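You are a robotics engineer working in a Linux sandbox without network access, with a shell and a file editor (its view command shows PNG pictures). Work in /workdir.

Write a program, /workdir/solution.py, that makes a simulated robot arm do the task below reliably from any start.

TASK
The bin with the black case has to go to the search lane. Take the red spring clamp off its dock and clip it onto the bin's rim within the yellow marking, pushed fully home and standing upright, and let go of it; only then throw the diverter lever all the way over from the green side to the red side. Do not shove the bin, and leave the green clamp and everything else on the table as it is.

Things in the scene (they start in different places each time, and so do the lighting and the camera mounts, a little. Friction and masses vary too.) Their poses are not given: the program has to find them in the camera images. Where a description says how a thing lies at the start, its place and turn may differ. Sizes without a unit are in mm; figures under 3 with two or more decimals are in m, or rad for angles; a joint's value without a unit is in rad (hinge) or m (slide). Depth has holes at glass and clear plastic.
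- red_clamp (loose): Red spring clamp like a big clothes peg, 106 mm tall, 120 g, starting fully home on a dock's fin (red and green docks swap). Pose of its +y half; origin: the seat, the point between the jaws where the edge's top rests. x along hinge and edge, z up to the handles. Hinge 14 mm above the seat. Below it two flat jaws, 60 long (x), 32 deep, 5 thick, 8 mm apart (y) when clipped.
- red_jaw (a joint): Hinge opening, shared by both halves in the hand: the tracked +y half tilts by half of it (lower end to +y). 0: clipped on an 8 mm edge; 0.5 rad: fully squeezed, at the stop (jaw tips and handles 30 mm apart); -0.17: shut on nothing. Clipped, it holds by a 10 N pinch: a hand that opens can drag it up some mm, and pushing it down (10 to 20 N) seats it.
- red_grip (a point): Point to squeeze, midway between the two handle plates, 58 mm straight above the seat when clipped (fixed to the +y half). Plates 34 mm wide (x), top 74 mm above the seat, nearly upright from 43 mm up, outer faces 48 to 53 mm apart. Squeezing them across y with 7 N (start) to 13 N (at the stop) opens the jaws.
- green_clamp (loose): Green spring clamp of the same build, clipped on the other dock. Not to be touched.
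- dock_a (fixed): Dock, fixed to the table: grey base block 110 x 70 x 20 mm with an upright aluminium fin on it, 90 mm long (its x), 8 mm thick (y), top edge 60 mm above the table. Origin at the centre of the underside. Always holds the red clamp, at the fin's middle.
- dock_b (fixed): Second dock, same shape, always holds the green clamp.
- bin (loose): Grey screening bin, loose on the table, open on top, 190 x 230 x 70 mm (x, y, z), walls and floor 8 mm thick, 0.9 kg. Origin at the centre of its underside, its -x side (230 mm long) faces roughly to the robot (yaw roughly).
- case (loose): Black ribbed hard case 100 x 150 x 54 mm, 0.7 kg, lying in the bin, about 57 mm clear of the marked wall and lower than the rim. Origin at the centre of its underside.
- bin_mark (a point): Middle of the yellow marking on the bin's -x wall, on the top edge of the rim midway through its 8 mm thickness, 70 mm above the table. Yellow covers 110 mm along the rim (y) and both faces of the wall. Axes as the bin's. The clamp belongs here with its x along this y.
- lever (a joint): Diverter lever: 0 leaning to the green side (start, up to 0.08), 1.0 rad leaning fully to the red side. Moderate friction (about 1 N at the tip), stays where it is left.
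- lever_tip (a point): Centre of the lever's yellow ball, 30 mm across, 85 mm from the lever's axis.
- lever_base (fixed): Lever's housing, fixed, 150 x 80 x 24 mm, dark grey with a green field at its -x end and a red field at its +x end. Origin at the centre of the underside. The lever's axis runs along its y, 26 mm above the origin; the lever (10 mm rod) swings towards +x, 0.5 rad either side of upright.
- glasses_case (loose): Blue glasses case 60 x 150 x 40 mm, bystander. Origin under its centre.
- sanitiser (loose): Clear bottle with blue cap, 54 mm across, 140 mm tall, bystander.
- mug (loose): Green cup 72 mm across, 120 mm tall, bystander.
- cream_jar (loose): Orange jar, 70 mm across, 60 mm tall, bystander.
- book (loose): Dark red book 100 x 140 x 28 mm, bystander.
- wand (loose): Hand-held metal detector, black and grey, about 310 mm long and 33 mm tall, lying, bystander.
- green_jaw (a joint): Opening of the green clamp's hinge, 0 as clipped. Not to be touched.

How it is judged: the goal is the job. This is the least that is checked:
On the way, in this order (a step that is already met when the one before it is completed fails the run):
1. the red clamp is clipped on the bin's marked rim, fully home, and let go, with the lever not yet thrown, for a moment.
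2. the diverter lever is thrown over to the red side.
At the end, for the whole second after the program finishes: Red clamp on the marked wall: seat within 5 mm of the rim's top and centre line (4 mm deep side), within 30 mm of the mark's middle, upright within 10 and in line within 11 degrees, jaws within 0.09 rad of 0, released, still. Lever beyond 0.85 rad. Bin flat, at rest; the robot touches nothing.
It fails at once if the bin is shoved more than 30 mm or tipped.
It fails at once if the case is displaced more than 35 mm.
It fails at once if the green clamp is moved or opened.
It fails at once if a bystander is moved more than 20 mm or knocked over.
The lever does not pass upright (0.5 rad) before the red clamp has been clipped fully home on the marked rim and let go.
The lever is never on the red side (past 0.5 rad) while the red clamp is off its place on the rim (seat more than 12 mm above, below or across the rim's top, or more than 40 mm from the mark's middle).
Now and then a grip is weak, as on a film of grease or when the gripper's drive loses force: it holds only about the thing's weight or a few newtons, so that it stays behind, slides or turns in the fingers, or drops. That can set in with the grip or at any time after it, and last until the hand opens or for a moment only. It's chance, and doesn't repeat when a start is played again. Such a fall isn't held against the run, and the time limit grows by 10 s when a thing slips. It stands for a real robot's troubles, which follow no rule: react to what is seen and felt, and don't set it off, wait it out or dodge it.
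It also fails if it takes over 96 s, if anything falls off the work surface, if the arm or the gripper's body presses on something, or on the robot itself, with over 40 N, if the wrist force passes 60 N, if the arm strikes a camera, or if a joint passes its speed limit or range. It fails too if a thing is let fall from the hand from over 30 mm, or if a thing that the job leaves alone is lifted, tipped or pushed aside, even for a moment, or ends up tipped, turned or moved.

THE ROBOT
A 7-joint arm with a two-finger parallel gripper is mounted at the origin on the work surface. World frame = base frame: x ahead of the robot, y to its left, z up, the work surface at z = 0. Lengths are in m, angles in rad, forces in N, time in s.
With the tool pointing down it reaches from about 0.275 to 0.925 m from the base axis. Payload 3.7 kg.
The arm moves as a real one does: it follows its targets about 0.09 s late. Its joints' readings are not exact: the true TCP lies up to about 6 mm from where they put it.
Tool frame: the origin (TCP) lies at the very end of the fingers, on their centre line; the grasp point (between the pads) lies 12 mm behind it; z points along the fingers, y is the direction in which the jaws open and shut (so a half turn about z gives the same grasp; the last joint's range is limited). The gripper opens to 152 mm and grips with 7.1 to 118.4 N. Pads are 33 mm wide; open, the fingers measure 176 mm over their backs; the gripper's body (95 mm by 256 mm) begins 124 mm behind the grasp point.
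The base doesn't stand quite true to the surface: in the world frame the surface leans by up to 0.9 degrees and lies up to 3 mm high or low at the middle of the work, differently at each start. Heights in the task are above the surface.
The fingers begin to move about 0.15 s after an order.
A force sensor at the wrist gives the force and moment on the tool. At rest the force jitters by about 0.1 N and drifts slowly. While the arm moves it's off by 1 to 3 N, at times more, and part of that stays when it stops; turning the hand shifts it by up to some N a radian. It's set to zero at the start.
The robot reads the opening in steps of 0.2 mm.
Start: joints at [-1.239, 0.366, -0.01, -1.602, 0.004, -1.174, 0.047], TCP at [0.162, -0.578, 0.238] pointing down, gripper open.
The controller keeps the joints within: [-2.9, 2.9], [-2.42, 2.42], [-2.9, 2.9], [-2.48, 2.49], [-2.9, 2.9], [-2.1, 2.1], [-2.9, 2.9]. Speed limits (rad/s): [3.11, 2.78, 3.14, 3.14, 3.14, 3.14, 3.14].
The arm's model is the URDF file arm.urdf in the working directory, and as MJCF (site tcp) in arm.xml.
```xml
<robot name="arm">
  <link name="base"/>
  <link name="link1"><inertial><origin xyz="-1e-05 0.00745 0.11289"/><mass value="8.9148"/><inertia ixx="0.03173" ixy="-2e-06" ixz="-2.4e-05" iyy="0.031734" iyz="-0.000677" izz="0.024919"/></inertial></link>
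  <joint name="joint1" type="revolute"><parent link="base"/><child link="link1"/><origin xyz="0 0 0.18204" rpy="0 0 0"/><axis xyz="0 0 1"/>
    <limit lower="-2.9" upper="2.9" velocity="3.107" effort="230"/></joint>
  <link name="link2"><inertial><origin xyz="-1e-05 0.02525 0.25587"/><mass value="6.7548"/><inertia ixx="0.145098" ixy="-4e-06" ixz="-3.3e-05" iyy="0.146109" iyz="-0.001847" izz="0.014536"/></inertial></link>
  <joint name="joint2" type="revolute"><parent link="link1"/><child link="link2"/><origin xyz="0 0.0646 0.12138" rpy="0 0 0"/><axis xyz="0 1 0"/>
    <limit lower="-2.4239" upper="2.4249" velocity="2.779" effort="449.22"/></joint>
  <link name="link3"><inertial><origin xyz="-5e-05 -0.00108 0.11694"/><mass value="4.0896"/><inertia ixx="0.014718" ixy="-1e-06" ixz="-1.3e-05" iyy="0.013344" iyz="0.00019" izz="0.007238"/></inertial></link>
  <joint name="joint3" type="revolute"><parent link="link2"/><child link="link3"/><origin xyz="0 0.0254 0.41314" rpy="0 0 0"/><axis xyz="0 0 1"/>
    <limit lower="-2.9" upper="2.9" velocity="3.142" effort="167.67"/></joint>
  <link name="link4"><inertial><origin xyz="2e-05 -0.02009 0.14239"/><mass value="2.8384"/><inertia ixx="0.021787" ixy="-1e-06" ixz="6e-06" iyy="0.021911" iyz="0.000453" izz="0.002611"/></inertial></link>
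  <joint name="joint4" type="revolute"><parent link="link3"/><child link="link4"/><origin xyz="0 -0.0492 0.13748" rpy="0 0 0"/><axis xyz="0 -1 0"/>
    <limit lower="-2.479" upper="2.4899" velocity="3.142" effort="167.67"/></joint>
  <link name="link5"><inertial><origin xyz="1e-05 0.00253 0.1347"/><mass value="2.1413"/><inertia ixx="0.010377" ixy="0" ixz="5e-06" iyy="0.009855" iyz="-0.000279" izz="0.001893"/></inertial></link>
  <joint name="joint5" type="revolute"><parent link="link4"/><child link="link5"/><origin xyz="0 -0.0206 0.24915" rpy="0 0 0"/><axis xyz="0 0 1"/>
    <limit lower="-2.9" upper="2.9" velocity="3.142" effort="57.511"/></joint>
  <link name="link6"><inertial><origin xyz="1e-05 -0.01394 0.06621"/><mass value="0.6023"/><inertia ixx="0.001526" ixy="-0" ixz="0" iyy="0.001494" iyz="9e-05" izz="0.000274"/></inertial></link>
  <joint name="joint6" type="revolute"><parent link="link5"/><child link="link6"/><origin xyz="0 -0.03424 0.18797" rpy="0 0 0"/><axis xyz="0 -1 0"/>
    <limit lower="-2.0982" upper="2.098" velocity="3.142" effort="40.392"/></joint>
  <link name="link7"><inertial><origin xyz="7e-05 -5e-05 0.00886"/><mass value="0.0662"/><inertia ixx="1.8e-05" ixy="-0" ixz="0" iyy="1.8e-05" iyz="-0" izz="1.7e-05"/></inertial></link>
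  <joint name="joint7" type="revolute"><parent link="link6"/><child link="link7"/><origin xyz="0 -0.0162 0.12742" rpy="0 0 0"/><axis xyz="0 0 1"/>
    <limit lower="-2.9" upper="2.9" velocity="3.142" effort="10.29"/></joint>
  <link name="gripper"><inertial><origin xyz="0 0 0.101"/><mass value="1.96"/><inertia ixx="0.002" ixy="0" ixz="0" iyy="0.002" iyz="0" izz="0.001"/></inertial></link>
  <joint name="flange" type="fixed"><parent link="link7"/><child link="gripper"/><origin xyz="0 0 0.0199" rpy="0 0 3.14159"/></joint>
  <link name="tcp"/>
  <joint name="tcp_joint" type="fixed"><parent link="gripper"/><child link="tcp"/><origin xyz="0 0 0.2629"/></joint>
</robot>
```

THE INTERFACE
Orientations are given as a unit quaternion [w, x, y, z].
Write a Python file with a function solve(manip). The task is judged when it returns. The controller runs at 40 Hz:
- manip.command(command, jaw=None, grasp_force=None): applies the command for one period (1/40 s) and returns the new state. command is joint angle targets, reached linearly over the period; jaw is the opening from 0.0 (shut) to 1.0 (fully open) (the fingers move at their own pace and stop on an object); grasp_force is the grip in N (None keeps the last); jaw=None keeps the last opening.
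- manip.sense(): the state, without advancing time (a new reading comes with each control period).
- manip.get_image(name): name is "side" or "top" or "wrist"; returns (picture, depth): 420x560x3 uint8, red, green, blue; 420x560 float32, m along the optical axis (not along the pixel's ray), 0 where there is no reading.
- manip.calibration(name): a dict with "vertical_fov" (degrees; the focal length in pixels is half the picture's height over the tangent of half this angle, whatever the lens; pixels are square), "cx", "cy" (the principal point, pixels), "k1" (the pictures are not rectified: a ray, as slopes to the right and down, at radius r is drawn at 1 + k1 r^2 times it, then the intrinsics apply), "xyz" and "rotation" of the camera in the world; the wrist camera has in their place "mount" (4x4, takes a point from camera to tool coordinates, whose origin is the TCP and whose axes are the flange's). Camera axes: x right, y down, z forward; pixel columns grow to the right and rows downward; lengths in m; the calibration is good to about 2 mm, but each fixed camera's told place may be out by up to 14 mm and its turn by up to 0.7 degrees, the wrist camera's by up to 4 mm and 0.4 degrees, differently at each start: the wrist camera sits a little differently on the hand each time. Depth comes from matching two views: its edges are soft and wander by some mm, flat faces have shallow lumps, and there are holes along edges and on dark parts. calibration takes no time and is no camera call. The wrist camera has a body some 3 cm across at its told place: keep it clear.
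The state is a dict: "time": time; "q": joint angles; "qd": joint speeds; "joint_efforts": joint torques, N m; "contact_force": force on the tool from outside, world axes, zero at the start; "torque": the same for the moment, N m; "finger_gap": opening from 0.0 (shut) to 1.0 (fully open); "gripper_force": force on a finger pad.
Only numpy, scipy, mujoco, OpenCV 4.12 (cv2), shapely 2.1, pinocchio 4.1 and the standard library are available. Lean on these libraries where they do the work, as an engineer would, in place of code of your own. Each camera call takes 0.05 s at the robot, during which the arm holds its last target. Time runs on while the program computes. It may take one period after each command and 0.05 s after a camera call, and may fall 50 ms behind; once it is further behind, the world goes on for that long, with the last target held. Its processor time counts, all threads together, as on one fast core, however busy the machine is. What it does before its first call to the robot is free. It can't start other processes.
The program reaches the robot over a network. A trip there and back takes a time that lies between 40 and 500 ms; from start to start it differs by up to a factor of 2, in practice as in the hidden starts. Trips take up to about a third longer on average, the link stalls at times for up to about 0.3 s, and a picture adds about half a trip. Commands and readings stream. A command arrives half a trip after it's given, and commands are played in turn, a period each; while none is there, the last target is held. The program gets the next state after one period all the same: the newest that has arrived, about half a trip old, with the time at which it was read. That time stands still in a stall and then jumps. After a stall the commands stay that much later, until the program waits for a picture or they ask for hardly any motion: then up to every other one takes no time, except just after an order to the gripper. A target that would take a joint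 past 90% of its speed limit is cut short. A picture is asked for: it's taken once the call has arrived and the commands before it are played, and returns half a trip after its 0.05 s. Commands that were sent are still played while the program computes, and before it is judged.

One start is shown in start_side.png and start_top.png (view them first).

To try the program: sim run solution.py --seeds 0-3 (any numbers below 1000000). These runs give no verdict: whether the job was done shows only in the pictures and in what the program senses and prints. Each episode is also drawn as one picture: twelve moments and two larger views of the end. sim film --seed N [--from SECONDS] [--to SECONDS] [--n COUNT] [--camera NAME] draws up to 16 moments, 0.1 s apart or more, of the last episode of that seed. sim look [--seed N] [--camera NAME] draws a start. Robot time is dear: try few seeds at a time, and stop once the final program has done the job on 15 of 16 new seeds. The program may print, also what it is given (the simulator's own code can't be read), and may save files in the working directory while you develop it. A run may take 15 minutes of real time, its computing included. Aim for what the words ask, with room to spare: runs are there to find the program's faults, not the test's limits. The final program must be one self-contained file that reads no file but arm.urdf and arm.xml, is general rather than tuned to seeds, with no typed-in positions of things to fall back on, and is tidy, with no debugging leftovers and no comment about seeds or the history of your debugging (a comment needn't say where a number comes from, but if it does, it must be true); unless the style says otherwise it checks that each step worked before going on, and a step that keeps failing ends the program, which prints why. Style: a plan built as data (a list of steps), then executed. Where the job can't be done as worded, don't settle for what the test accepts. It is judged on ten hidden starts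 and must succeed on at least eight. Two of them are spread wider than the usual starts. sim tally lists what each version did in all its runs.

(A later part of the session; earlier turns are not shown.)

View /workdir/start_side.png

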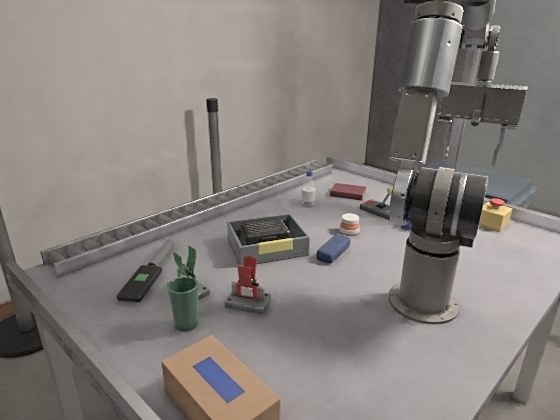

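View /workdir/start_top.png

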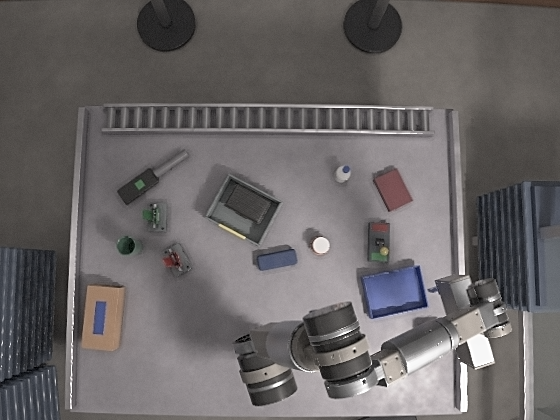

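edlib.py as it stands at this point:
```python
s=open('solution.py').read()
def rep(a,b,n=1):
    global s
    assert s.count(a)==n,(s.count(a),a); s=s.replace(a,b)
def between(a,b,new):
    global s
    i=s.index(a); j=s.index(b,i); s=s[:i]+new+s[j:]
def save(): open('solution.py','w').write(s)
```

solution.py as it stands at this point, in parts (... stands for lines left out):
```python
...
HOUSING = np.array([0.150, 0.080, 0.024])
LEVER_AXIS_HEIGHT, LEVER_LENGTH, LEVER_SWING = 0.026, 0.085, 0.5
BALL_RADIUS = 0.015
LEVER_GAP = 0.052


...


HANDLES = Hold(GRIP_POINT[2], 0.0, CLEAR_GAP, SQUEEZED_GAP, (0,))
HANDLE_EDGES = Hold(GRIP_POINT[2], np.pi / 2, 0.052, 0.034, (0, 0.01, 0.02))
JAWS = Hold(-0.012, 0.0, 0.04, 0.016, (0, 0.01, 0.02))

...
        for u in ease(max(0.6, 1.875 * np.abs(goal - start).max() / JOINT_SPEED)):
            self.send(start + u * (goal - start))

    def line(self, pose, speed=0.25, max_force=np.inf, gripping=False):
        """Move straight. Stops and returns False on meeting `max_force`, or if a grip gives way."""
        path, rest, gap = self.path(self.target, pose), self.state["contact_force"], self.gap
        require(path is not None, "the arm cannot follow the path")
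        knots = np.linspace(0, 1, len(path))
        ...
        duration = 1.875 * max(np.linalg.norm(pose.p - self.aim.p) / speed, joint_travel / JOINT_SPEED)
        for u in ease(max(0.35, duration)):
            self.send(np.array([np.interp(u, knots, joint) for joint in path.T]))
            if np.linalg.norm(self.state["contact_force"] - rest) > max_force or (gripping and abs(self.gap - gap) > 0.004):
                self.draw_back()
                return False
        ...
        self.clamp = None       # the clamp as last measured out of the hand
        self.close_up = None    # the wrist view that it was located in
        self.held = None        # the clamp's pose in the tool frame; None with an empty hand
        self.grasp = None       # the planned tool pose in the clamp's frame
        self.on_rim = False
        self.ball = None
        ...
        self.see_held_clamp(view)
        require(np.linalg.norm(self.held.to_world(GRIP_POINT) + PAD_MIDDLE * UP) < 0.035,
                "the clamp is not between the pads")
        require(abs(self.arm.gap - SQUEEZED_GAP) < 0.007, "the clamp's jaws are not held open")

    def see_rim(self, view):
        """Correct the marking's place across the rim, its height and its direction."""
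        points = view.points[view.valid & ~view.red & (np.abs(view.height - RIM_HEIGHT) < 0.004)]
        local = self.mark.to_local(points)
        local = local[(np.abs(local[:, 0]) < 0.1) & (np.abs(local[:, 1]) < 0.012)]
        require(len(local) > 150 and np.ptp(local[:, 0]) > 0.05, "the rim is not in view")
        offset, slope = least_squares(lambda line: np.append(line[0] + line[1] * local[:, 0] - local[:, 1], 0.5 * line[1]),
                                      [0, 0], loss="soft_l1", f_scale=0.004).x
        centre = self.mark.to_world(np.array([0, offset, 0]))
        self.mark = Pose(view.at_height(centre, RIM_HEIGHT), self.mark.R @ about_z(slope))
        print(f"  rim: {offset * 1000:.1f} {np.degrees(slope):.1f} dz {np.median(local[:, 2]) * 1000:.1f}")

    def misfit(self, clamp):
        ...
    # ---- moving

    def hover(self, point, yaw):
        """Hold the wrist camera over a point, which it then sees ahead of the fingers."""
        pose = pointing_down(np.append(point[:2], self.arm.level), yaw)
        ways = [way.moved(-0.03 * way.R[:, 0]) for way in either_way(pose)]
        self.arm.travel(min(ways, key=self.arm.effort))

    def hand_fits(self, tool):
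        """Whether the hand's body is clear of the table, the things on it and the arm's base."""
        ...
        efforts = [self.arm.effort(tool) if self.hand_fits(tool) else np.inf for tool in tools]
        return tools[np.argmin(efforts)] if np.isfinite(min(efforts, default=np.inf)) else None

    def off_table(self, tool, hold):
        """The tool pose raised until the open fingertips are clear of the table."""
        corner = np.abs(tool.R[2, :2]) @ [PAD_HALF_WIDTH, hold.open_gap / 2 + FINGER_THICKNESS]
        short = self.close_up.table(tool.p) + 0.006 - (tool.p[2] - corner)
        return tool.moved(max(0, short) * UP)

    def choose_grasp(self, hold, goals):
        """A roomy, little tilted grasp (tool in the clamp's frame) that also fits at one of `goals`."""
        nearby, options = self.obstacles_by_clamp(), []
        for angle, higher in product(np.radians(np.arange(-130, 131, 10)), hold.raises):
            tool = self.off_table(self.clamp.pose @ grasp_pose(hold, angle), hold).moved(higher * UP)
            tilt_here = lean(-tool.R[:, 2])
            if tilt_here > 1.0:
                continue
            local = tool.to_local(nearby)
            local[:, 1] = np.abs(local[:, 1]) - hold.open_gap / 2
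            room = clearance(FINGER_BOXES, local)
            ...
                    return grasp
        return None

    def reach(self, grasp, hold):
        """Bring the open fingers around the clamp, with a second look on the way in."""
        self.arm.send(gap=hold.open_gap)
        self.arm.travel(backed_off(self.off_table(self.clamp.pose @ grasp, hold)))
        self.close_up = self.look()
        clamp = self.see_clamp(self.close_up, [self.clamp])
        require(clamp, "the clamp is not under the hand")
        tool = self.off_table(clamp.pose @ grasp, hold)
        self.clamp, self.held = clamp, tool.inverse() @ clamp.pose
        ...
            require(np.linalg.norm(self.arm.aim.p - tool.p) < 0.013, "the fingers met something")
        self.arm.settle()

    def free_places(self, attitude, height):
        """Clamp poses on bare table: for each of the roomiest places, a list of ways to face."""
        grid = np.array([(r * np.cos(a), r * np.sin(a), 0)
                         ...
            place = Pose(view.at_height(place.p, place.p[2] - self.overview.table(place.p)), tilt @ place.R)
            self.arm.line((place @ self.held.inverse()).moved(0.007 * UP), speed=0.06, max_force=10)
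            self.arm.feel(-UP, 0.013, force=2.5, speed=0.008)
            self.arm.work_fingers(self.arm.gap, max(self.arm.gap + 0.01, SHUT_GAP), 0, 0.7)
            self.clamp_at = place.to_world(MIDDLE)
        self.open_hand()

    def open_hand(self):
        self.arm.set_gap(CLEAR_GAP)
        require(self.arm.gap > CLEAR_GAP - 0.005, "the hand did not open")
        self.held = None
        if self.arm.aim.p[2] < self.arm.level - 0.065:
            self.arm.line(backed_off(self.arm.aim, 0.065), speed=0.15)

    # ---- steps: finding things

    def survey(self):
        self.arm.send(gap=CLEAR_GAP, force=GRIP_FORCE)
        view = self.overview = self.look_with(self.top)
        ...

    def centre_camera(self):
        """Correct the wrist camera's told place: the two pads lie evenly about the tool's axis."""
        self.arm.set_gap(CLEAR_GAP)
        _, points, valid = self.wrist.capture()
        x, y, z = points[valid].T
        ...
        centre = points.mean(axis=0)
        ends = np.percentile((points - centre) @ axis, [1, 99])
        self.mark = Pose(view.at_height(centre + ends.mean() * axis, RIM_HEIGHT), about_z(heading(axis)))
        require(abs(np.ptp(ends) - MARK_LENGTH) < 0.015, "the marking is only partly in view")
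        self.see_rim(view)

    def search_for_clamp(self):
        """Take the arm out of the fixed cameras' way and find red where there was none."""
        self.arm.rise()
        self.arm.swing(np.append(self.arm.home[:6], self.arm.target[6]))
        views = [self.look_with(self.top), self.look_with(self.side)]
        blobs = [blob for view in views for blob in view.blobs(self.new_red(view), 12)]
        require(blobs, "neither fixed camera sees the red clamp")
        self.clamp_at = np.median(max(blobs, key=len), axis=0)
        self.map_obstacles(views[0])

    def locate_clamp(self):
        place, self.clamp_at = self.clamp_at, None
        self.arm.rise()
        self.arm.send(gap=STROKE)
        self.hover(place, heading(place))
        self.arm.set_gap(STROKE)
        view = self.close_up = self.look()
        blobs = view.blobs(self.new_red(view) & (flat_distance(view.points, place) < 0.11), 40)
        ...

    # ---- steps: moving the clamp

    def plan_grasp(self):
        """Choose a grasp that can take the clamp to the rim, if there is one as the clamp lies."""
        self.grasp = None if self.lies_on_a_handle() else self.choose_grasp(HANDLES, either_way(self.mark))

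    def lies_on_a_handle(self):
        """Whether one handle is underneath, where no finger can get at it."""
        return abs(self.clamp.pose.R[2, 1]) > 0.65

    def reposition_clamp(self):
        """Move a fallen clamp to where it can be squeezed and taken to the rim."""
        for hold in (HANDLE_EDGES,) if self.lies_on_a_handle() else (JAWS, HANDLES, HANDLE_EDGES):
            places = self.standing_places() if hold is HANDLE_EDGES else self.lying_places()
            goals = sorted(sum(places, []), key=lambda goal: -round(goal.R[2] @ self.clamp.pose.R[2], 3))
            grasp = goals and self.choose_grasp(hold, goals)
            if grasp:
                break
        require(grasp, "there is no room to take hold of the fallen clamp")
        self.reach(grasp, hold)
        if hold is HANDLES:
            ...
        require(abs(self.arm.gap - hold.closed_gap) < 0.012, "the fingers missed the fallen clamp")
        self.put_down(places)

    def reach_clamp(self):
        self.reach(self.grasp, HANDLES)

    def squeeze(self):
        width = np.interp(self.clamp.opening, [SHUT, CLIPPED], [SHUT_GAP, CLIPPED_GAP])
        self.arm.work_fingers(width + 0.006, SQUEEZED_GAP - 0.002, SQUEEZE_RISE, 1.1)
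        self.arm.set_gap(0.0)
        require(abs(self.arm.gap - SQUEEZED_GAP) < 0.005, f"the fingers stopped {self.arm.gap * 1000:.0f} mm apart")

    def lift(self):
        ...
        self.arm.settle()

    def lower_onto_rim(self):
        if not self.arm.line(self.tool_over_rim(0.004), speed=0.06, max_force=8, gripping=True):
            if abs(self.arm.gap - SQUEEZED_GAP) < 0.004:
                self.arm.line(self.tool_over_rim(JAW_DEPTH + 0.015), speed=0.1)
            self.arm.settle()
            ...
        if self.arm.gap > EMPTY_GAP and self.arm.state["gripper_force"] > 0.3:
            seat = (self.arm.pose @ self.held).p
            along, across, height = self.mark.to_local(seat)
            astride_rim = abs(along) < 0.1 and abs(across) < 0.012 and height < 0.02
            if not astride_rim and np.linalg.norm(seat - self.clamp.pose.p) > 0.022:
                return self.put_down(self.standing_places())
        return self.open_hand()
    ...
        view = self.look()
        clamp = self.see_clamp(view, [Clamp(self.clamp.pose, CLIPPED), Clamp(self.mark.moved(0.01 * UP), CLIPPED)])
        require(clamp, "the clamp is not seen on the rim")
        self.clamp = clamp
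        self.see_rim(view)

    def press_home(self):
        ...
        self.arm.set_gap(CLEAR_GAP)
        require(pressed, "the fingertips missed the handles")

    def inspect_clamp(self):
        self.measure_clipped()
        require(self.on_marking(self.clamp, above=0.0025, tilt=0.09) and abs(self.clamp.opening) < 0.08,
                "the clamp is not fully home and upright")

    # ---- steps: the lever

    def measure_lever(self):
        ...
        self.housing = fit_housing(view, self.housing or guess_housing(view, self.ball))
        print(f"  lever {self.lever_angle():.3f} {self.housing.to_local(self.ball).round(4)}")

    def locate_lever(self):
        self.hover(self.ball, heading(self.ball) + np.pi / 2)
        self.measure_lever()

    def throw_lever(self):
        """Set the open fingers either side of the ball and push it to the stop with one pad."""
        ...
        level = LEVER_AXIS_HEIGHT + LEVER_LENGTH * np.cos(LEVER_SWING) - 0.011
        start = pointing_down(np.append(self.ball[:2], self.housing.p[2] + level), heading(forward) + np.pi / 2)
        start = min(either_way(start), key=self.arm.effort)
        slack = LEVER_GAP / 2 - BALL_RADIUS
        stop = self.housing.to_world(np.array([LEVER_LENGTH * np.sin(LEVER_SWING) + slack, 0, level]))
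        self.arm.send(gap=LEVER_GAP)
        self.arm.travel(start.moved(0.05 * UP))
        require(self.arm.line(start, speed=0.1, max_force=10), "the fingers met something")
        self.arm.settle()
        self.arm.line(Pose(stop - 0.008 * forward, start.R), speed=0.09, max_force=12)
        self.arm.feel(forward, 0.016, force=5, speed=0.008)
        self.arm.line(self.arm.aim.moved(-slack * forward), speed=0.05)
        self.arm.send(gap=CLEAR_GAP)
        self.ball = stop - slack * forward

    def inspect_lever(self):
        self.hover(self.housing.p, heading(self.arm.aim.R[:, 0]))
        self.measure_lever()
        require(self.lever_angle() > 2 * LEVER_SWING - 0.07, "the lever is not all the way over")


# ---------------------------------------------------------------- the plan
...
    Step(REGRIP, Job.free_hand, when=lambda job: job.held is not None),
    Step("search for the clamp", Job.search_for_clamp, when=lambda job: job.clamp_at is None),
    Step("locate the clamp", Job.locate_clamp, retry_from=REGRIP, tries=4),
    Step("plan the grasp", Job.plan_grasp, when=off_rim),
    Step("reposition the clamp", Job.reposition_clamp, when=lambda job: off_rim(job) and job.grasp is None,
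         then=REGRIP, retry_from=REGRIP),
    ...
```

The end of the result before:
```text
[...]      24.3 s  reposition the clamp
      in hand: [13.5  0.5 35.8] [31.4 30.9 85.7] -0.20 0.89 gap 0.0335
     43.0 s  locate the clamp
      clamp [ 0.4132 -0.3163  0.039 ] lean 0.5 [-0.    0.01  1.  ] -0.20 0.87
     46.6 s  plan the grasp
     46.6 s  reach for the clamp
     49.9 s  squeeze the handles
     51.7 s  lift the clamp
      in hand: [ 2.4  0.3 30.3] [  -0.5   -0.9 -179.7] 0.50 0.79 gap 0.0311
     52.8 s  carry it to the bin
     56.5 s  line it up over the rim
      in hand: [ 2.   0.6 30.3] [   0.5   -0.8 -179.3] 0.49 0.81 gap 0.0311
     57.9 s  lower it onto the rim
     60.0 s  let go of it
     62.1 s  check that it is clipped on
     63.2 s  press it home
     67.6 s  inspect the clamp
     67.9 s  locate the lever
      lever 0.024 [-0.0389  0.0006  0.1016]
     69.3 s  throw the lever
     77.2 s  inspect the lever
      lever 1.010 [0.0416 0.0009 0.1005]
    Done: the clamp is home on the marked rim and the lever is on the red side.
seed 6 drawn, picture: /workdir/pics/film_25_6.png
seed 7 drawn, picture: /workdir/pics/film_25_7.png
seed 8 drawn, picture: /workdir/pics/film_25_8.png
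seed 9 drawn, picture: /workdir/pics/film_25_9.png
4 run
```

```bash
cd /workdir; cat > ed.py <<'E'
from edlib import *
import edlib,re
edlib.s=re.sub(r'\n +print\(f"  (in hand|rim|misfit|clamp|lever).*','',edlib.s)
rep("max_force=np.inf, gripping=False):","max_force=np.inf, as_long_as=lambda: True):")
rep("or if a grip gives way.","or if the condition ends.")
rep('''path, rest, gap = self.path(self.target, pose), self.state["contact_force"], self.gap''','''path, rest = self.path(self.target, pose), self.state["contact_force"]''')
rep("or (gripping and abs(self.gap - gap) > 0.004):","or not as_long_as():")
rep('''        require(abs(self.arm.gap - SQUEEZED_GAP) < 0.007, "the clamp's jaws are not held open")
''','''        require(self.jaws_held_open(), "the clamp's jaws are not held open")

    def jaws_held_open(self):
        return 0.018 < self.arm.gap < SQUEEZED_GAP + 0.005
''')
rep("max_force=8, gripping=True):\n            if abs(self.arm.gap - SQUEEZED_GAP) < 0.004:","max_force=8, as_long_as=self.jaws_held_open):\n            if self.jaws_held_open():")
rep('''require(abs(self.arm.gap - SQUEEZED_GAP) < 0.005, f"the fingers''','''require(self.jaws_held_open(), f"the fingers''')
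rep('''"""Correct the marking's place across the rim, its height and its direction."""''','''"""Correct the marking's height, direction and place across the rim. False if the rim is hidden."""''')
rep('''        require(len(local) > 150 and np.ptp(local[:, 0]) > 0.05, "the rim is not in view")
''','''        if len(local) < 150 or np.ptp(local[:, 0]) < 0.05:
            return False
''')
rep("self.mark.R @ about_z(slope))","self.mark.R @ about_z(slope))\n        return True")
rep('''only partly in view")
        self.see_rim(view)''','''only partly in view")
        require(self.see_rim(view), "the rim is not in view")''')
rep('''        self.clamp = clamp
        self.see_rim(view)''','''        self.clamp = clamp
        require(self.see_rim(view), "the rim is not in view")''')
rep("height < 0.02\n","height < JAW_DEPTH - 0.004\n")
between("    def open_hand","    # ---- steps: finding",'''    def open_hand(self):
        """Let go and withdraw. Empty fingers withdraw first: they may be between the handles."""
        self.held = None
        if self.arm.gap > EMPTY_GAP:
            self.arm.set_gap(max(self.hold.open_gap, self.arm.gap + 0.01))
            require(self.arm.gap > self.hold.open_gap - 0.005, "the hand did not open")
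        if self.arm.aim.p[2] < self.arm.level - APPROACH:
            self.arm.line(backed_off(self.arm.aim), speed=0.15)

''')
rep("max(self.arm.gap + 0.01, SHUT_GAP), 0, 0.7)","max(self.arm.gap, self.hold.open_gap - 0.01), 0, 0.7)")
rep("HANDLE_EDGES = Hold","HANDLES_CRAMPED = Hold(GRIP_POINT[2], 0.0, CLIPPED_GAP + 0.011, SQUEEZED_GAP, (0,))\nHANDLE_EDGES = Hold")
rep("        self.grasp = None       #","        self.hold = HANDLES     # the way the clamp is taken\n        self.grasp = None       #")
between("    def plan_grasp","    def reposition_clamp",'''    def plan_grasp(self):
        """Choose a grasp that can take the clamp to the rim, if there is one as the clamp lies."""
        clipped = self.clamp.opening > SHUT / 2 and lean(self.clamp.pose.R[:, 2]) < 0.8
        self.grasp = None
        if self.lies_on_a_handle():
            return
        for self.hold in (HANDLES, HANDLES_CRAMPED) if clipped else (HANDLES,):
            self.grasp = self.choose_grasp(either_way(self.mark))
            if self.grasp:
                return
        require(not clipped, "there is no room for the fingers beside the clamp")

    def lies_on_a_handle(self):
        """Whether one handle is underneath, where no finger can get at it."""
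        return abs(self.clamp.pose.R[2, 1]) > 0.65

''')
between("        for hold in (HANDLE_EDGES,)","    def squeeze",'''        for self.hold in (HANDLE_EDGES,) if self.lies_on_a_handle() else (JAWS, HANDLES, HANDLE_EDGES):
            places = self.standing_places() if self.hold is HANDLE_EDGES else self.lying_places()
            least_turned_first = sorted(sum(places, []), key=lambda goal: -round(goal.R[2] @ self.clamp.pose.R[2], 3))
            self.grasp = self.choose_grasp(least_turned_first) if places else None
            if self.grasp:
                break
        require(self.grasp, "there is no room to take hold of the fallen clamp")
        self.reach_clamp()
        if self.hold is HANDLES:
            self.squeeze()
        self.arm.set_gap(0.0)
        require(abs(self.arm.gap - self.hold.closed_gap) < 0.012, "the fingers missed the fallen clamp")
        self.put_down(places)

@@REACH@@''')
i=edlib.s.index("    def reach(self"); j=edlib.s.index("    def free_places"); body=edlib.s[i:j]; edlib.s=edlib.s[:i]+edlib.s[j:]
body=body.replace("def reach(self, grasp, hold)","def reach_clamp(self)").replace("@ grasp, hold)","@ self.grasp)").replace("hold.open_gap","self.hold.open_gap")
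rep("@@REACH@@",body)
rep("def off_table(self, tool, hold)","def off_table(self, tool)")
rep("[PAD_HALF_WIDTH, hold.open_gap / 2","[PAD_HALF_WIDTH, self.hold.open_gap / 2")
rep("def choose_grasp(self, hold, goals)","def choose_grasp(self, goals)")
rep("nearby, options = self.obstacles_by_clamp(), []","hold, nearby, options = self.hold, self.obstacles_by_clamp(), []")
rep("grasp_pose(hold, angle), hold).moved","grasp_pose(hold, angle)).moved")
rep('''    Step("plan the grasp", Job.plan_grasp, when=off_rim),''','''    Step("plan the grasp", Job.plan_grasp, when=off_rim, retry_from="locate the clamp"),''')
rep("LEVER_GAP = 0.052","LEVER_GAP, LEVER_PUSH_GAP = 0.052, 0.038  # to get around the ball, and to push it")
rep("slack = LEVER_GAP / 2 - BALL_RADIUS","slack = LEVER_PUSH_GAP / 2 - BALL_RADIUS")
rep("        self.arm.line(Pose(stop - 0.008","        self.arm.send(gap=LEVER_PUSH_GAP)\n        self.arm.line(Pose(stop - 0.008")
rep('''        self.arm.line(self.arm.aim.moved(-slack * forward), speed=0.05)
        self.arm.send(gap=CLEAR_GAP)
''','''        self.arm.line(self.arm.aim.moved(-1.5 * slack * forward), speed=0.05)
        self.arm.set_gap(LEVER_GAP)
''')
rep('''    def inspect_lever(self):
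''','''    def inspect_lever(self):
''')
rep('''    def locate_lever(self):
        self.hover(self.ball, heading(self.ball) + np.pi / 2)
        self.measure_lever()
''','''    def locate_lever(self):
        self.hover(self.ball, heading(self.ball) + np.pi / 2)
        self.measure_lever()
''')
rep('''        self.hover(self.housing.p, heading(self.arm.aim.R[:, 0]))
        self.measure_lever()
''','''        self.hover(self.housing.p, heading(self.arm.aim.R[:, 0]))
        self.measure_lever()
        print(f"         lever at {self.lever_angle():.2f} rad")
''')
rep('''    def inspect_clamp(self):
        self.measure_clipped()
''','''    def inspect_clamp(self):
        self.measure_clipped()
        along, across, above, leaning, skew = self.misfit(self.clamp)
        print(f"         seat {along * 1000:.1f} mm along, {across * 1000:.1f} across, {above * 1000:.1f} above the mark; "
              f"lean {np.degrees(leaning):.1f}, skew {np.degrees(skew):.1f} degrees")
''')
# the hover also clears the view
rep('''        self.arm.rise()
        self.arm.send(gap=STROKE)
        self.hover(place, heading(place))
        self.arm.set_gap(STROKE)
''','''        self.hover(place, heading(place))
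''')
rep('''which it then sees ahead of the fingers."""''','''with the fingers wide open and out of the way."""''')
rep('''        self.arm.travel(min(ways, key=self.arm.effort))
''','''        self.arm.rise()
        self.arm.send(gap=STROKE)
        self.arm.travel(min(ways, key=self.arm.effort))
        self.arm.set_gap(STROKE)
''')
rep('''        self.arm.set_gap(CLEAR_GAP)
        if np.linalg.norm(turn_between(self.arm.aim.R, turned.R)) < 0.2''','''        self.arm.set_gap(CLEAR_GAP)
        if np.linalg.norm(turn_between(self.arm.aim.R, turned.R)) < 0.2''')
save()
E
python ed.py; cat solution.py
```

```text
"""Clip the red clamp onto the bin's marked rim, then throw the diverter lever.

The top camera finds things roughly, the wrist camera measures them, and the wrist
force ends every move into contact. The job is the list PLAN at the end of the file.
Lengths are in m, angles in rad, forces in N.
"""
from collections import Counter
from dataclasses import dataclass
from itertools import product
from typing import Callable

import cv2
import mujoco
import numpy as np
from scipy.optimize import least_squares
from scipy.spatial import cKDTree
from scipy.spatial.transform import Rotation

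PERIOD = 1 / 40
UP = np.array([0.0, 0.0, 1.0])
FLIP = np.diag([1.0, -1.0, -1.0])        # clamp axes in the tool frame, gripped from above
HALF_TURN = np.diag([-1.0, -1.0, 1.0])   # leaves the clamp, and a grasp, the same

# Arm and gripper
STROKE = 0.152
PAD_HALF_WIDTH = 0.0165
FINGER_THICKNESS = 0.012
PAD_MIDDLE = 0.02                        # behind the fingertips
WRIST_LENGTH = 0.41                      # from the fingertips to the sixth joint
# Boxes in the tool frame as (centre, half size): body, camera and wrist.
HAND_BOXES = np.array([[(0, 0, -0.196), (0.048, 0.128, 0.06)],
                       [(0.075, 0, -0.243), (0.02, 0.02, 0.02)],
                       [(0, 0, -0.37), (0.065, 0.065, 0.11)]])
# One finger, from its pad outwards: the tip and the bowed shank.
FINGER_BOXES = np.array([[(0, 0.006, -0.025), (PAD_HALF_WIDTH, 0.006, 0.025)],
                         [(0, 0.012, -0.093), (PAD_HALF_WIDTH, 0.012, 0.043)]])
APPROACH = 0.07
JOINT_SPEED = 1.7
JOINT_MARGIN = 0.08
TRAVEL_HEIGHT = 0.225
GRIP_FORCE = 25.0

# Clamp. Each half is three plates: (y, z) of both ends of the mid-line, width, thickness.
HINGE = np.array([0.0, 0.0, 0.014])
PLATES = [((0.0065, -0.032), (0.0065, 0.006), 0.060, 0.005),
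          ((0.0050, 0.000), (0.0215, 0.043), 0.032, 0.004),
          ((0.0215, 0.043), (0.0238, 0.074), 0.032, 0.004)]
MIDDLE = np.array([0.0, 0.0, 0.025])
GRIP_POINT = np.array([0.0, 0.0, 0.044])  # where the middle of the pads goes
JAW_DEPTH, HANDLE_TOP = 0.032, 0.074
SHUT, CLIPPED, SQUEEZED = -0.17, 0.0, 0.5                # hinge openings
SHUT_GAP, CLIPPED_GAP, SQUEEZED_GAP = 0.063, 0.053, 0.031  # and the widths over the handles
CLEAR_GAP, PRESS_GAP = 0.076, 0.040
EMPTY_GAP = 0.008
ON_EDGE, ON_HANDLE = 1.76, 1.3           # how far a fallen clamp is tipped, about its y or its x
# Squeezing drives the hinge down from the pads, and letting go draws it up: the hand follows.
SQUEEZE_RISE, RELEASE_DROP = 0.011, 0.005

# Bin and lever
RIM_HEIGHT = 0.070
MARK_LENGTH = 0.110
HOUSING = np.array([0.150, 0.080, 0.024])
LEVER_AXIS_HEIGHT, LEVER_LENGTH, LEVER_SWING = 0.026, 0.085, 0.5
BALL_RADIUS = 0.015
LEVER_GAP, LEVER_PUSH_GAP = 0.052, 0.038  # to get around the ball, and to push it


@dataclass(frozen=True)
class Hold:
    """A way to take the clamp between the pads."""
    height: float       # of the pads' middle above the seat
    turn: float         # about the clamp's z: 0 closes the fingers along its y
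    open_gap: float
    closed_gap: float
    raises: tuple       # how much higher it may be taken, to stay above low things


HANDLES = Hold(GRIP_POINT[2], 0.0, CLEAR_GAP, SQUEEZED_GAP, (0,))
HANDLES_CRAMPED = Hold(GRIP_POINT[2], 0.0, CLIPPED_GAP + 0.011, SQUEEZED_GAP, (0,))
HANDLE_EDGES = Hold(GRIP_POINT[2], np.pi / 2, 0.052, 0.034, (0, 0.01, 0.02))
JAWS = Hold(-0.012, 0.0, 0.04, 0.016, (0, 0.01, 0.02))


class StepFailed(Exception):
    """A step's check did not pass."""


def require(condition, reason):
    if not condition:
        raise StepFailed(reason)


# ---------------------------------------------------------------- geometry

@dataclass
class Pose:
    p: np.ndarray
    R: np.ndarray

    def __matmul__(self, other):
        return Pose(self.p + self.R @ other.p, self.R @ other.R)

    def inverse(self):
        return Pose(-self.R.T @ self.p, self.R.T)

    def to_world(self, points):
        return points @ self.R.T + self.p

    def to_local(self, points):
        return (points - self.p) @ self.R

    def moved(self, offset):
        return Pose(self.p + offset, self.R)

    def half_turned(self):
        return Pose(self.p, self.R @ HALF_TURN)


def turn(vector):
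    return Rotation.from_rotvec(vector).as_matrix()


def turn_between(start, end):
    return Rotation.from_matrix(end @ start.T).as_rotvec()


def about_x(angle):
    c, s = np.cos(angle), np.sin(angle)
    return np.array([[1, 0, 0], [0, c, -s], [0, s, c]])


def about_y(angle):
    return turn([0, angle, 0])


def about_z(angle):
    return turn([0, 0, angle])


def heading(vector):
    return np.arctan2(vector[1], vector[0])


def pointing_down(position, yaw):
    return Pose(np.array(position), about_z(yaw) @ FLIP)


def lean(axis):
    """Angle between an axis and the vertical."""
    return np.arccos(np.clip(axis[2], -1, 1))


def untilted(tool):
    """The tool pose turned the shortest way to point straight down."""
    axis = np.cross(-tool.R[:, 2], UP)
    return Pose(tool.p, turn(axis * lean(-tool.R[:, 2]) / (np.linalg.norm(axis) + 1e-12)) @ tool.R)


def backed_off(tool, distance=APPROACH):
    return tool.moved(-distance * tool.R[:, 2])


def either_way(pose):
    return [pose, pose.half_turned()]


def ease(duration):
    """Minimum-jerk progress from 0 to 1, one value for each control period."""
    u = np.linspace(0, 1, max(2, round(duration / PERIOD)) + 1)[1:]
    return u ** 3 * (10 - 15 * u + 6 * u * u)


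def flat_distance(points, centre):
    return np.linalg.norm(points[..., :2] - centre[:2], axis=-1)


def main_axis(points):
    """Direction, and spread along and across it, of points seen from above."""
    variance, axes = np.linalg.eigh(np.cov(points[:, :2].T))
    return np.append(axes[:, 1], 0), *np.sqrt(np.abs(variance[::-1]))


# ---------------------------------------------------------------- arm

class Arm:
    def __init__(self, manip):
        self.model = mujoco.MjModel.from_xml_path("arm.xml")
        self.data = mujoco.MjData(self.model)
        self.manip = manip
        self.state = manip.sense()
        self.target = self.state["q"].copy()
        self.home = self.target.copy()
        self.level = TRAVEL_HEIGHT    # where the hand is free to move about

    @property
    def pose(self):
        return self.forward(self.state["q"])

    @property
    def aim(self):
        return self.forward(self.target)

    @property
    def gap(self):
        return self.state["finger_gap"] * STROKE

    def forward(self, q):
        self.data.qpos[:] = q
        mujoco.mj_kinematics(self.model, self.data)
        return Pose(self.data.site_xpos[0].copy(), self.data.site_xmat[0].reshape(3, 3).copy())

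    def inverse(self, pose, seed):
        """Joint angles for a tool pose near `seed`, the third joint held; None if out of range."""
        q, jacobian = seed.copy(), np.zeros((6, 7))
        for _ in range(60):
            now = self.forward(q)
            error = np.r_[pose.p - now.p, turn_between(now.R, pose.R)]
            if np.abs(error).max() < 2e-5:
                return q if np.all(np.abs(q) < self.model.jnt_range[:, 1] - JOINT_MARGIN) else None
            mujoco.mj_comPos(self.model, self.data)
            mujoco.mj_jacSite(self.model, self.data, jacobian[:3], jacobian[3:], 0)
            jacobian[:, 2] = 0
            change = jacobian.T @ np.linalg.solve(jacobian @ jacobian.T + 1e-4 * np.eye(6), error)
            q += change * min(1, 0.4 / np.abs(change).max())
        return None

    def path(self, q, pose):
        """Joint angles along the straight line from `q` to a tool pose; None if there are none."""
        start, path = self.forward(q), [q]
        shift, twist = pose.p - start.p, turn_between(start.R, pose.R)
        count = 1 + int(np.linalg.norm(shift) / 0.01 + np.linalg.norm(twist) / 0.08)
        for u in np.arange(1, count + 1) / count:
            path.append(self.inverse(Pose(start.p + u * shift, turn(u * twist) @ start.R), path[-1]))
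            if path[-1] is None or np.abs(path[-1] - path[-2]).max() > 0.45:
                return None
        return np.array(path)

    def above(self, pose):
        return pose.moved(max(0, self.level - pose.p[2]) * UP)

    def joints_above(self, pose):
        """Joint angles with the tool pointing down above a pose, elbow up as at the start."""
        upright, seed = untilted(self.above(pose)), self.home.copy()
        seed[0] = heading(pose.p)
        seed[6] = (seed[0] - heading(upright.R[:, 0]) + np.pi) % (2 * np.pi) - np.pi
        return self.inverse(upright, seed)

    def effort(self, pose):
        """Joint motion that `travel` needs to reach a pose, penalised near the limits; inf if it cannot."""
        route = [self.target, self.joints_above(pose)]
        for stop in (self.above(pose), pose):
            path = None if route[-1] is None else self.path(route[-1], stop)
            route.append(None if path is None else path[-1])
        if route[-1] is None:
            return np.inf
        room = np.min(self.model.jnt_range[:, 1] - np.abs(route[1:]))
        if room < 2 * JOINT_MARGIN:
            return np.inf
        return np.abs(np.diff(route, axis=0)).max(axis=1).sum() + 8 * max(0, 0.4 - room)

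    def aligned(self, poses):
        """The one of several tool poses that is turned least from the present one."""
        now = self.aim.R
        return min(poses, key=lambda pose: np.linalg.norm(turn_between(now, pose.R)))

    def send(self, q=None, gap=None, force=None):
        if q is not None:
            self.target = q
        jaw = None if gap is None else gap / STROKE
        self.state = self.manip.command(self.target, jaw=jaw, grasp_force=force)

    def send_pose(self, pose, gap=None):
        q = self.inverse(pose, self.target)
        require(q is not None and np.abs(q - self.target).max() < 2.6 * PERIOD, "the arm cannot follow the path")
        self.send(q, gap)

    def wait(self, duration):
        for _ in range(round(duration / PERIOD)):
            self.send()

    def settle(self):
        """Wait until the readings show the arm at rest on its target."""
        quiet = 0
        for _ in range(50):
            self.send()
            there = np.abs(self.state["q"] - self.target).max() < 0.008
            quiet = quiet + 1 if there and np.abs(self.state["qd"]).max() < 0.012 else 0
            if quiet == 4:
                return

    def set_gap(self, gap, force=None):
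        """Order an opening and wait until the fingers have reached it or stopped."""
        self.send(gap=gap, force=force)
        ordered = moved = self.state["time"]
        last = self.gap
        while abs(self.gap - gap) > 0.001 and self.state["time"] < ordered + 2.5:
            self.send()
            if abs(self.gap - last) > 0.0005:
                last, moved = self.gap, self.state["time"]
            if self.state["time"] > max(ordered + 0.7, moved + 0.2):
                return

    def swing(self, goal):
        """Move in joint space."""
        require(goal is not None, "the place is out of reach")
        start = self.target
        for u in ease(max(0.6, 1.875 * np.abs(goal - start).max() / JOINT_SPEED)):
            self.send(start + u * (goal - start))

    def line(self, pose, speed=0.25, max_force=np.inf, as_long_as=lambda: True):
        """Move straight. Stops and returns False on meeting `max_force`, or if the condition ends."""
        path, rest = self.path(self.target, pose), self.state["contact_force"]
        require(path is not None, "the arm cannot follow the path")
        knots = np.linspace(0, 1, len(path))
        joint_travel = np.abs(np.diff(path, axis=0)).max() * (len(path) - 1)
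        if joint_travel < 1e-3:
            return True
        duration = 1.875 * max(np.linalg.norm(pose.p - self.aim.p) / speed, joint_travel / JOINT_SPEED)
        for u in ease(max(0.35, duration)):
            self.send(np.array([np.interp(u, knots, joint) for joint in path.T]))
            if np.linalg.norm(self.state["contact_force"] - rest) > max_force or not as_long_as():
                self.draw_back()
                return False
        return True

    def draw_back(self):
        """Bring the target back to where the arm is, so that it stops pushing."""
        start, goal = self.target, self.state["q"]
        for u in (1 / 3, 2 / 3, 1):
            self.send(start + u * (goal - start))

    def rise(self):
        """Go up to where the hand is free to move, and point it down there."""
        if self.aim.p[2] < self.level - 0.01:
            self.line(self.above(self.aim), speed=0.35)
        if lean(-self.aim.R[:, 2]) > 0.2:
            self.line(untilted(self.aim))

    def travel(self, pose):
        """Go to `pose` from above and come to rest."""
        self.rise()
        self.swing(self.joints_above(pose))
        if lean(-pose.R[:, 2]) > 0.2:
            self.line(self.above(pose))
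        self.line(pose)
        self.settle()

    def feel(self, direction, reach, force, speed=0.006):
        """Creep until `force` resists. Returns whether it did within `reach`."""
        self.settle()
        start, origin, rest = self.aim, self.pose.p, self.state["contact_force"]
        ordered = 0.0
        for _ in range(round((reach / speed + 2) / PERIOD)):
            done = (self.pose.p - origin) @ direction
            if (rest - self.state["contact_force"]) @ direction > force:
                self.send_pose(start.moved(min(ordered, done + 0.0005) * direction))
                self.wait(0.15)
                return True
            if done > reach:
                break
            # Limiting the target's lead limits the force when readings come late.
            ordered = max(ordered, min(ordered + speed * PERIOD, done + 0.001 + 0.2 * speed))
            self.send_pose(start.moved(ordered * direction))
        return False

    def work_fingers(self, start_gap, end_gap, rise, duration):
        """Move the fingers slowly while the hand rises by `rise`."""
        start, count = self.aim, round(duration / PERIOD)
        for u in np.arange(1, count + 1) / count:
            self.send_pose(start.moved(u * rise * UP), start_gap + u * (end_gap - start_gap))


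# ---------------------------------------------------------------- vision

class Camera:
    def __init__(self, manip, name):
        self.manip, self.name = manip, name
        told = manip.calibration(name)
        focal = 210 / np.tan(np.radians(told["vertical_fov"]) / 2)
        columns, rows = np.meshgrid(np.arange(560), np.arange(420))
        drawn = np.dstack([columns - told["cx"], rows - told["cy"]]) / focal
        slopes = drawn
        for _ in range(4):
            slopes = drawn / (1 + told["k1"] * (slopes ** 2).sum(2, keepdims=True))
        self.rays = np.dstack([slopes, np.ones((420, 560))])
        if "mount" in told:
            self.mount = Pose(told["mount"][:3, 3].copy(), told["mount"][:3, :3])
        else:
            self.mount = Pose(told["xyz"], Rotation.from_quat(np.roll(told["rotation"], -1)).as_matrix())
< truncated lines 390-811 >
... tool's axis."""
        self.arm.set_gap(CLEAR_GAP)
        _, points, valid = self.wrist.capture()
        x, y, z = points[valid].T
        y = y[(np.abs(x) < 0.01) & (np.abs(z + 0.027) < 0.01) & (np.abs(np.abs(y) - CLEAR_GAP / 2) < 0.01)]
        require(min(np.sum(y > 0), np.sum(y < 0)) > 30, "the finger pads are not in view")
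        self.wrist.mount.p[1] -= (np.median(y[y > 0]) + np.median(y[y < 0])) / 2

    def locate_marking(self):
        self.hover(self.mark.p, heading(self.mark.R[:, 0]))
        view = self.look()
        points = view.points[view.yellow & (np.abs(view.height - RIM_HEIGHT) < 0.005)]
        points = points[flat_distance(points, self.mark.p) < MARK_LENGTH]
        require(len(points) > 200, "the marking is not in the wrist view")
        axis = main_axis(points)[0]
        centre = points.mean(axis=0)
        ends = np.percentile((points - centre) @ axis, [1, 99])
        self.mark = Pose(view.at_height(centre + ends.mean() * axis, RIM_HEIGHT), about_z(heading(axis)))
        require(abs(np.ptp(ends) - MARK_LENGTH) < 0.015, "the marking is only partly in view")
        require(self.see_rim(view), "the rim is not in view")

    def search_for_clamp(self):
        """Take the arm out of the fixed cameras' way and find red where there was none."""
        self.arm.rise()
        self.arm.swing(np.append(self.arm.home[:6], self.arm.target[6]))
        views = [self.look_with(self.top), self.look_with(self.side)]
        blobs = [blob for view in views for blob in view.blobs(self.new_red(view), 12)]
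        require(blobs, "neither fixed camera sees the red clamp")
        self.clamp_at = np.median(max(blobs, key=len), axis=0)
        self.map_obstacles(views[0])

    def locate_clamp(self):
        place, self.clamp_at = self.clamp_at, None
        self.hover(place, heading(place))
        view = self.close_up = self.look()
        blobs = view.blobs(self.new_red(view) & (flat_distance(view.points, place) < 0.11), 40)
        require(blobs, "the red clamp is not in the wrist view")
        points, yaws = np.vstack(blobs), np.arange(12) * np.pi / 6
        clamp = fit_clamp(points, view.eye, resting_guesses(points, [0], [], yaws[:6]))
        if not clamp or clamp.match < 0.7 or lean(clamp.pose.R[:, 2]) > 0.3:
            clamp = fit_clamp(points, view.eye, resting_guesses(points, [0.5, ON_EDGE, np.pi], [ON_HANDLE], yaws))
        require(clamp, "the red thing does not have the clamp's shape")
        self.clamp, self.clamp_at = clamp, clamp.pose.to_world(MIDDLE)
        self.on_rim = self.on_marking(clamp, above=0.015, tilt=0.08)

    # ---- steps: moving the clamp

    def plan_grasp(self):
        """Choose a grasp that can take the clamp to the rim, if there is one as the clamp lies."""
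        clipped = self.clamp.opening > SHUT / 2 and lean(self.clamp.pose.R[:, 2]) < 0.8
        self.grasp = None
        if self.lies_on_a_handle():
            return
        for self.hold in (HANDLES, HANDLES_CRAMPED) if clipped else (HANDLES,):
            self.grasp = self.choose_grasp(either_way(self.mark))
            if self.grasp:
                return
        require(not clipped, "there is no room for the fingers beside the clamp")

    def lies_on_a_handle(self):
        """Whether one handle is underneath, where no finger can get at it."""
        return abs(self.clamp.pose.R[2, 1]) > 0.65

    def reposition_clamp(self):
        """Move a fallen clamp to where it can be squeezed and taken to the rim."""
        for self.hold in (HANDLE_EDGES,) if self.lies_on_a_handle() else (JAWS, HANDLES, HANDLE_EDGES):
            places = self.standing_places() if self.hold is HANDLE_EDGES else self.lying_places()
            least_turned_first = sorted(sum(places, []), key=lambda goal: -round(goal.R[2] @ self.clamp.pose.R[2], 3))
            self.grasp = self.choose_grasp(least_turned_first) if places else None
            if self.grasp:
                break
        require(self.grasp, "there is no room to take hold of the fallen clamp")
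        self.reach_clamp()
        if self.hold is HANDLES:
            self.squeeze()
        self.arm.set_gap(0.0)
        require(abs(self.arm.gap - self.hold.closed_gap) < 0.012, "the fingers missed the fallen clamp")
        self.put_down(places)

    def reach_clamp(self):
        """Bring the open fingers around the clamp, with a second look on the way in."""
        self.arm.send(gap=self.hold.open_gap)
        self.arm.travel(backed_off(self.off_table(self.clamp.pose @ self.grasp)))
        self.close_up = self.look()
        clamp = self.see_clamp(self.close_up, [self.clamp])
        require(clamp, "the clamp is not under the hand")
        tool = self.off_table(clamp.pose @ self.grasp)
        self.clamp, self.held = clamp, tool.inverse() @ clamp.pose
        creep = 0.022 * (tool.p[2] < self.close_up.table(tool.p) + 0.04)    # the last bit near the table
        require(self.arm.line(backed_off(tool, creep), speed=0.12, max_force=10), "the fingers met something")
        if creep and self.arm.feel(tool.R[:, 2], creep - 0.003, force=4, speed=0.012):
            self.arm.line(backed_off(self.arm.aim, 0.003))
            require(np.linalg.norm(self.arm.aim.p - tool.p) < 0.013, "the fingers met something")
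        self.arm.settle()

    def squeeze(self):
        width = np.interp(self.clamp.opening, [SHUT, CLIPPED], [SHUT_GAP, CLIPPED_GAP])
        self.arm.work_fingers(width + 0.006, SQUEEZED_GAP - 0.002, SQUEEZE_RISE, 1.1)
        self.arm.set_gap(0.0)
        require(self.jaws_held_open(), f"the fingers stopped {self.arm.gap * 1000:.0f} mm apart")

    def lift(self):
        require(self.arm.line(self.arm.aim.moved((JAW_DEPTH + 0.006) * UP), speed=0.1, max_force=35),
                "the clamp is caught")
        self.arm.settle()
        self.check_squeezed(self.look())

    def carry(self):
        above = self.mark.moved((JAW_DEPTH + 0.015) * UP)
        tool = self.easiest([seat @ self.held.inverse() for seat in either_way(above)])
        require(tool, "the clamp has turned too far in the hand")
        self.clamp_at = None
        self.arm.travel(tool)
        require(self.arm.gap > EMPTY_GAP, "the clamp has left the hand")
        self.clamp_at = self.mark.p

    def tool_over_rim(self, height):
        """The tool pose that puts the held clamp's seat `height` above the marking."""
        return self.arm.aligned([seat @ self.held.inverse() for seat in either_way(self.mark.moved(height * UP))])

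    def line_up(self):
        view = self.look()
        self.check_squeezed(view)
        self.see_rim(view)
        self.arm.line(self.tool_over_rim(JAW_DEPTH + 0.008), speed=0.08)
        self.arm.settle()

    def lower_onto_rim(self):
        if not self.arm.line(self.tool_over_rim(0.004), speed=0.06, max_force=8, as_long_as=self.jaws_held_open):
            if self.jaws_held_open():
                self.arm.line(self.tool_over_rim(JAW_DEPTH + 0.015), speed=0.1)
            self.arm.settle()
            raise StepFailed("the jaws met something, or the grip gave way")
        self.arm.feel(-UP, 0.009, force=4)

    def release(self):
        self.clamp = Clamp(self.arm.pose @ self.held, CLIPPED)
        if self.arm.gap > EMPTY_GAP:
            self.arm.work_fingers(self.arm.gap, max(self.arm.gap, CLIPPED_GAP + 0.002), -RELEASE_DROP, 0.8)
        self.open_hand()
        self.on_rim = True

    def free_hand(self):
        """After a failed step, let go of the clamp where it is supported, or else put it down first."""
        if self.arm.gap > EMPTY_GAP and self.arm.state["gripper_force"] > 0.3:
            seat = (self.arm.pose @ self.held).p
            along, across, height = self.mark.to_local(seat)
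            astride_rim = abs(along) < 0.1 and abs(across) < 0.012 and height < JAW_DEPTH - 0.004
            if not astride_rim and np.linalg.norm(seat - self.clamp.pose.p) > 0.022:
                return self.put_down(self.standing_places())
        return self.open_hand()

    def check_clipped(self):
        over = pointing_down(self.clamp.pose.p + (HANDLE_TOP + 0.02) * UP, heading(self.mark.R[:, 0]))
        turned = self.arm.aligned(either_way(over))
        self.arm.set_gap(CLEAR_GAP)
        if np.linalg.norm(turn_between(self.arm.aim.R, turned.R)) < 0.2 and flat_distance(self.arm.aim.p, over.p) < 0.02:
            self.arm.line(turned)
        else:
            self.arm.travel(min(either_way(over), key=self.arm.effort))
        self.measure_clipped()
        require(self.on_marking(self.clamp, above=0.015, tilt=0.2), "the clamp is not on the marked rim")

    def measure_clipped(self):
        self.arm.settle()
        view = self.look()
        clamp = self.see_clamp(view, [Clamp(self.clamp.pose, CLIPPED), Clamp(self.mark.moved(0.01 * UP), CLIPPED)])
        require(clamp, "the clamp is not seen on the rim")
        self.clamp = clamp
        require(self.see_rim(view), "the rim is not in view")

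    def press_home(self):
        """Push on the handles' tops with both fingertips."""
        tops = pointing_down(self.clamp.pose.to_world(HANDLE_TOP * UP), heading(self.clamp.pose.R[:, 0]))
        tops = self.arm.aligned(either_way(tops))
        self.arm.set_gap(PRESS_GAP)
        self.arm.line(tops.moved(0.007 * UP))
        pressed = self.arm.feel(-UP, 0.014 + max(0, self.misfit(self.clamp)[2]), force=13)
        self.arm.line(tops.moved(0.02 * UP), speed=0.1)
        self.arm.set_gap(CLEAR_GAP)
        require(pressed, "the fingertips missed the handles")

    def inspect_clamp(self):
        self.measure_clipped()
        along, across, above, leaning, skew = self.misfit(self.clamp)
        print(f"         seat {along * 1000:.1f} mm along, {across * 1000:.1f} across, {above * 1000:.1f} above the mark; "
              f"lean {np.degrees(leaning):.1f}, skew {np.degrees(skew):.1f} degrees")
        require(self.on_marking(self.clamp, above=0.0025, tilt=0.09) and abs(self.clamp.opening) < 0.08,
                "the clamp is not fully home and upright")

    # ---- steps: the lever

    def measure_lever(self):
        view = self.look()
        self.ball = fit_ball(view, self.ball)
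        self.housing = fit_housing(view, self.housing or guess_housing(view, self.ball))

    def locate_lever(self):
        self.hover(self.ball, heading(self.ball) + np.pi / 2)
        self.measure_lever()

    def throw_lever(self):
        """Set the open fingers either side of the ball and push it to the stop with one pad."""
        forward = self.housing.R[:, 0]
        level = LEVER_AXIS_HEIGHT + LEVER_LENGTH * np.cos(LEVER_SWING) - 0.011
        start = pointing_down(np.append(self.ball[:2], self.housing.p[2] + level), heading(forward) + np.pi / 2)
        start = min(either_way(start), key=self.arm.effort)
        slack = LEVER_PUSH_GAP / 2 - BALL_RADIUS
        stop = self.housing.to_world(np.array([LEVER_LENGTH * np.sin(LEVER_SWING) + slack, 0, level]))
        self.arm.send(gap=LEVER_GAP)
        self.arm.travel(start.moved(0.05 * UP))
        require(self.arm.line(start, speed=0.1, max_force=10), "the fingers met something")
        self.arm.settle()
        self.arm.send(gap=LEVER_PUSH_GAP)
        self.arm.line(Pose(stop - 0.008 * forward, start.R), speed=0.09, max_force=12)
        self.arm.feel(forward, 0.016, force=5, speed=0.008)
        self.arm.line(self.arm.aim.moved(-1.5 * slack * forward), speed=0.05)
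        self.arm.set_gap(LEVER_GAP)
        self.ball = stop - slack * forward

    def inspect_lever(self):
        self.hover(self.housing.p, heading(self.arm.aim.R[:, 0]))
        self.measure_lever()
        print(f"         lever at {self.lever_angle():.2f} rad")
        require(self.lever_angle() > 2 * LEVER_SWING - 0.07, "the lever is not all the way over")


# ---------------------------------------------------------------- the plan

@dataclass(frozen=True)
class Step:
    name: str
    action: Callable                     # raises StepFailed if its check does not pass
    when: Callable = lambda job: True    # the step is skipped otherwise
    then: str = ""                       # where to go on after it; the next step if empty
    retry_from: str = ""                 # where to go on after a failure; the step itself if empty
    tries: int = 3


def off_rim(job):
    return not job.on_rim


REGRIP = "free the hand"
PLAN = [
    Step("survey the table", Job.survey),
    Step("centre the wrist camera", Job.centre_camera),
    Step("locate the marking", Job.locate_marking),
    Step(REGRIP, Job.free_hand, when=lambda job: job.held is not None),
    Step("search for the clamp", Job.search_for_clamp, when=lambda job: job.clamp_at is None),
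    Step("locate the clamp", Job.locate_clamp, retry_from=REGRIP, tries=4),
    Step("plan the grasp", Job.plan_grasp, when=off_rim, retry_from="locate the clamp"),
    Step("reposition the clamp", Job.reposition_clamp, when=lambda job: off_rim(job) and job.grasp is None,
         then=REGRIP, retry_from=REGRIP),
    Step("reach for the clamp", Job.reach_clamp, when=off_rim, retry_from=REGRIP),
    Step("squeeze the handles", Job.squeeze, when=off_rim, retry_from=REGRIP),
    Step("lift the clamp", Job.lift, when=off_rim, retry_from=REGRIP),
    Step("carry it to the bin", Job.carry, when=off_rim, retry_from=REGRIP),
    Step("line it up over the rim", Job.line_up, when=off_rim, retry_from=REGRIP),
    Step("lower it onto the rim", Job.lower_onto_rim, when=off_rim, retry_from="line it up over the rim"),
    Step("let go of it", Job.release, when=off_rim, retry_from=REGRIP),
    Step("check that it is clipped on", Job.check_clipped, retry_from=REGRIP),
    Step("press it home", Job.press_home, retry_from=REGRIP),
    Step("inspect the clamp", Job.inspect_clamp, retry_from=REGRIP),
    Step("locate the lever", Job.locate_lever),
    Step("throw the lever", Job.throw_lever, retry_from="locate the lever"),
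    Step("inspect the lever", Job.inspect_lever, retry_from="locate the lever"),
]
TIME_LIMIT = 120.0


def solve(manip):
    job = Job(manip)
    names = [step.name for step in PLAN]
    failures, index = Counter(), 0
    while index < len(PLAN):
        step, now = PLAN[index], job.arm.state["time"]
        index += 1
        if not step.when(job):
            continue
        if now > TIME_LIMIT:
            print(f"Stopped: no time left to {step.name}.")
            return
        print(f"{now:5.1f} s  {step.name}")
        try:
            step.action(job)
            if step.then:
                index = names.index(step.then)
        except StepFailed as reason:
            failures[step.name] += 1
            print(f"         failed: {reason}")
            if failures[step.name] >= step.tries:
                print(f"Stopped: could not {step.name}: {reason}.")
                return
            index = names.index(step.retry_from or step.name)
    print("Done: the clamp is home on the marked rim and the lever is on the red side.")
```

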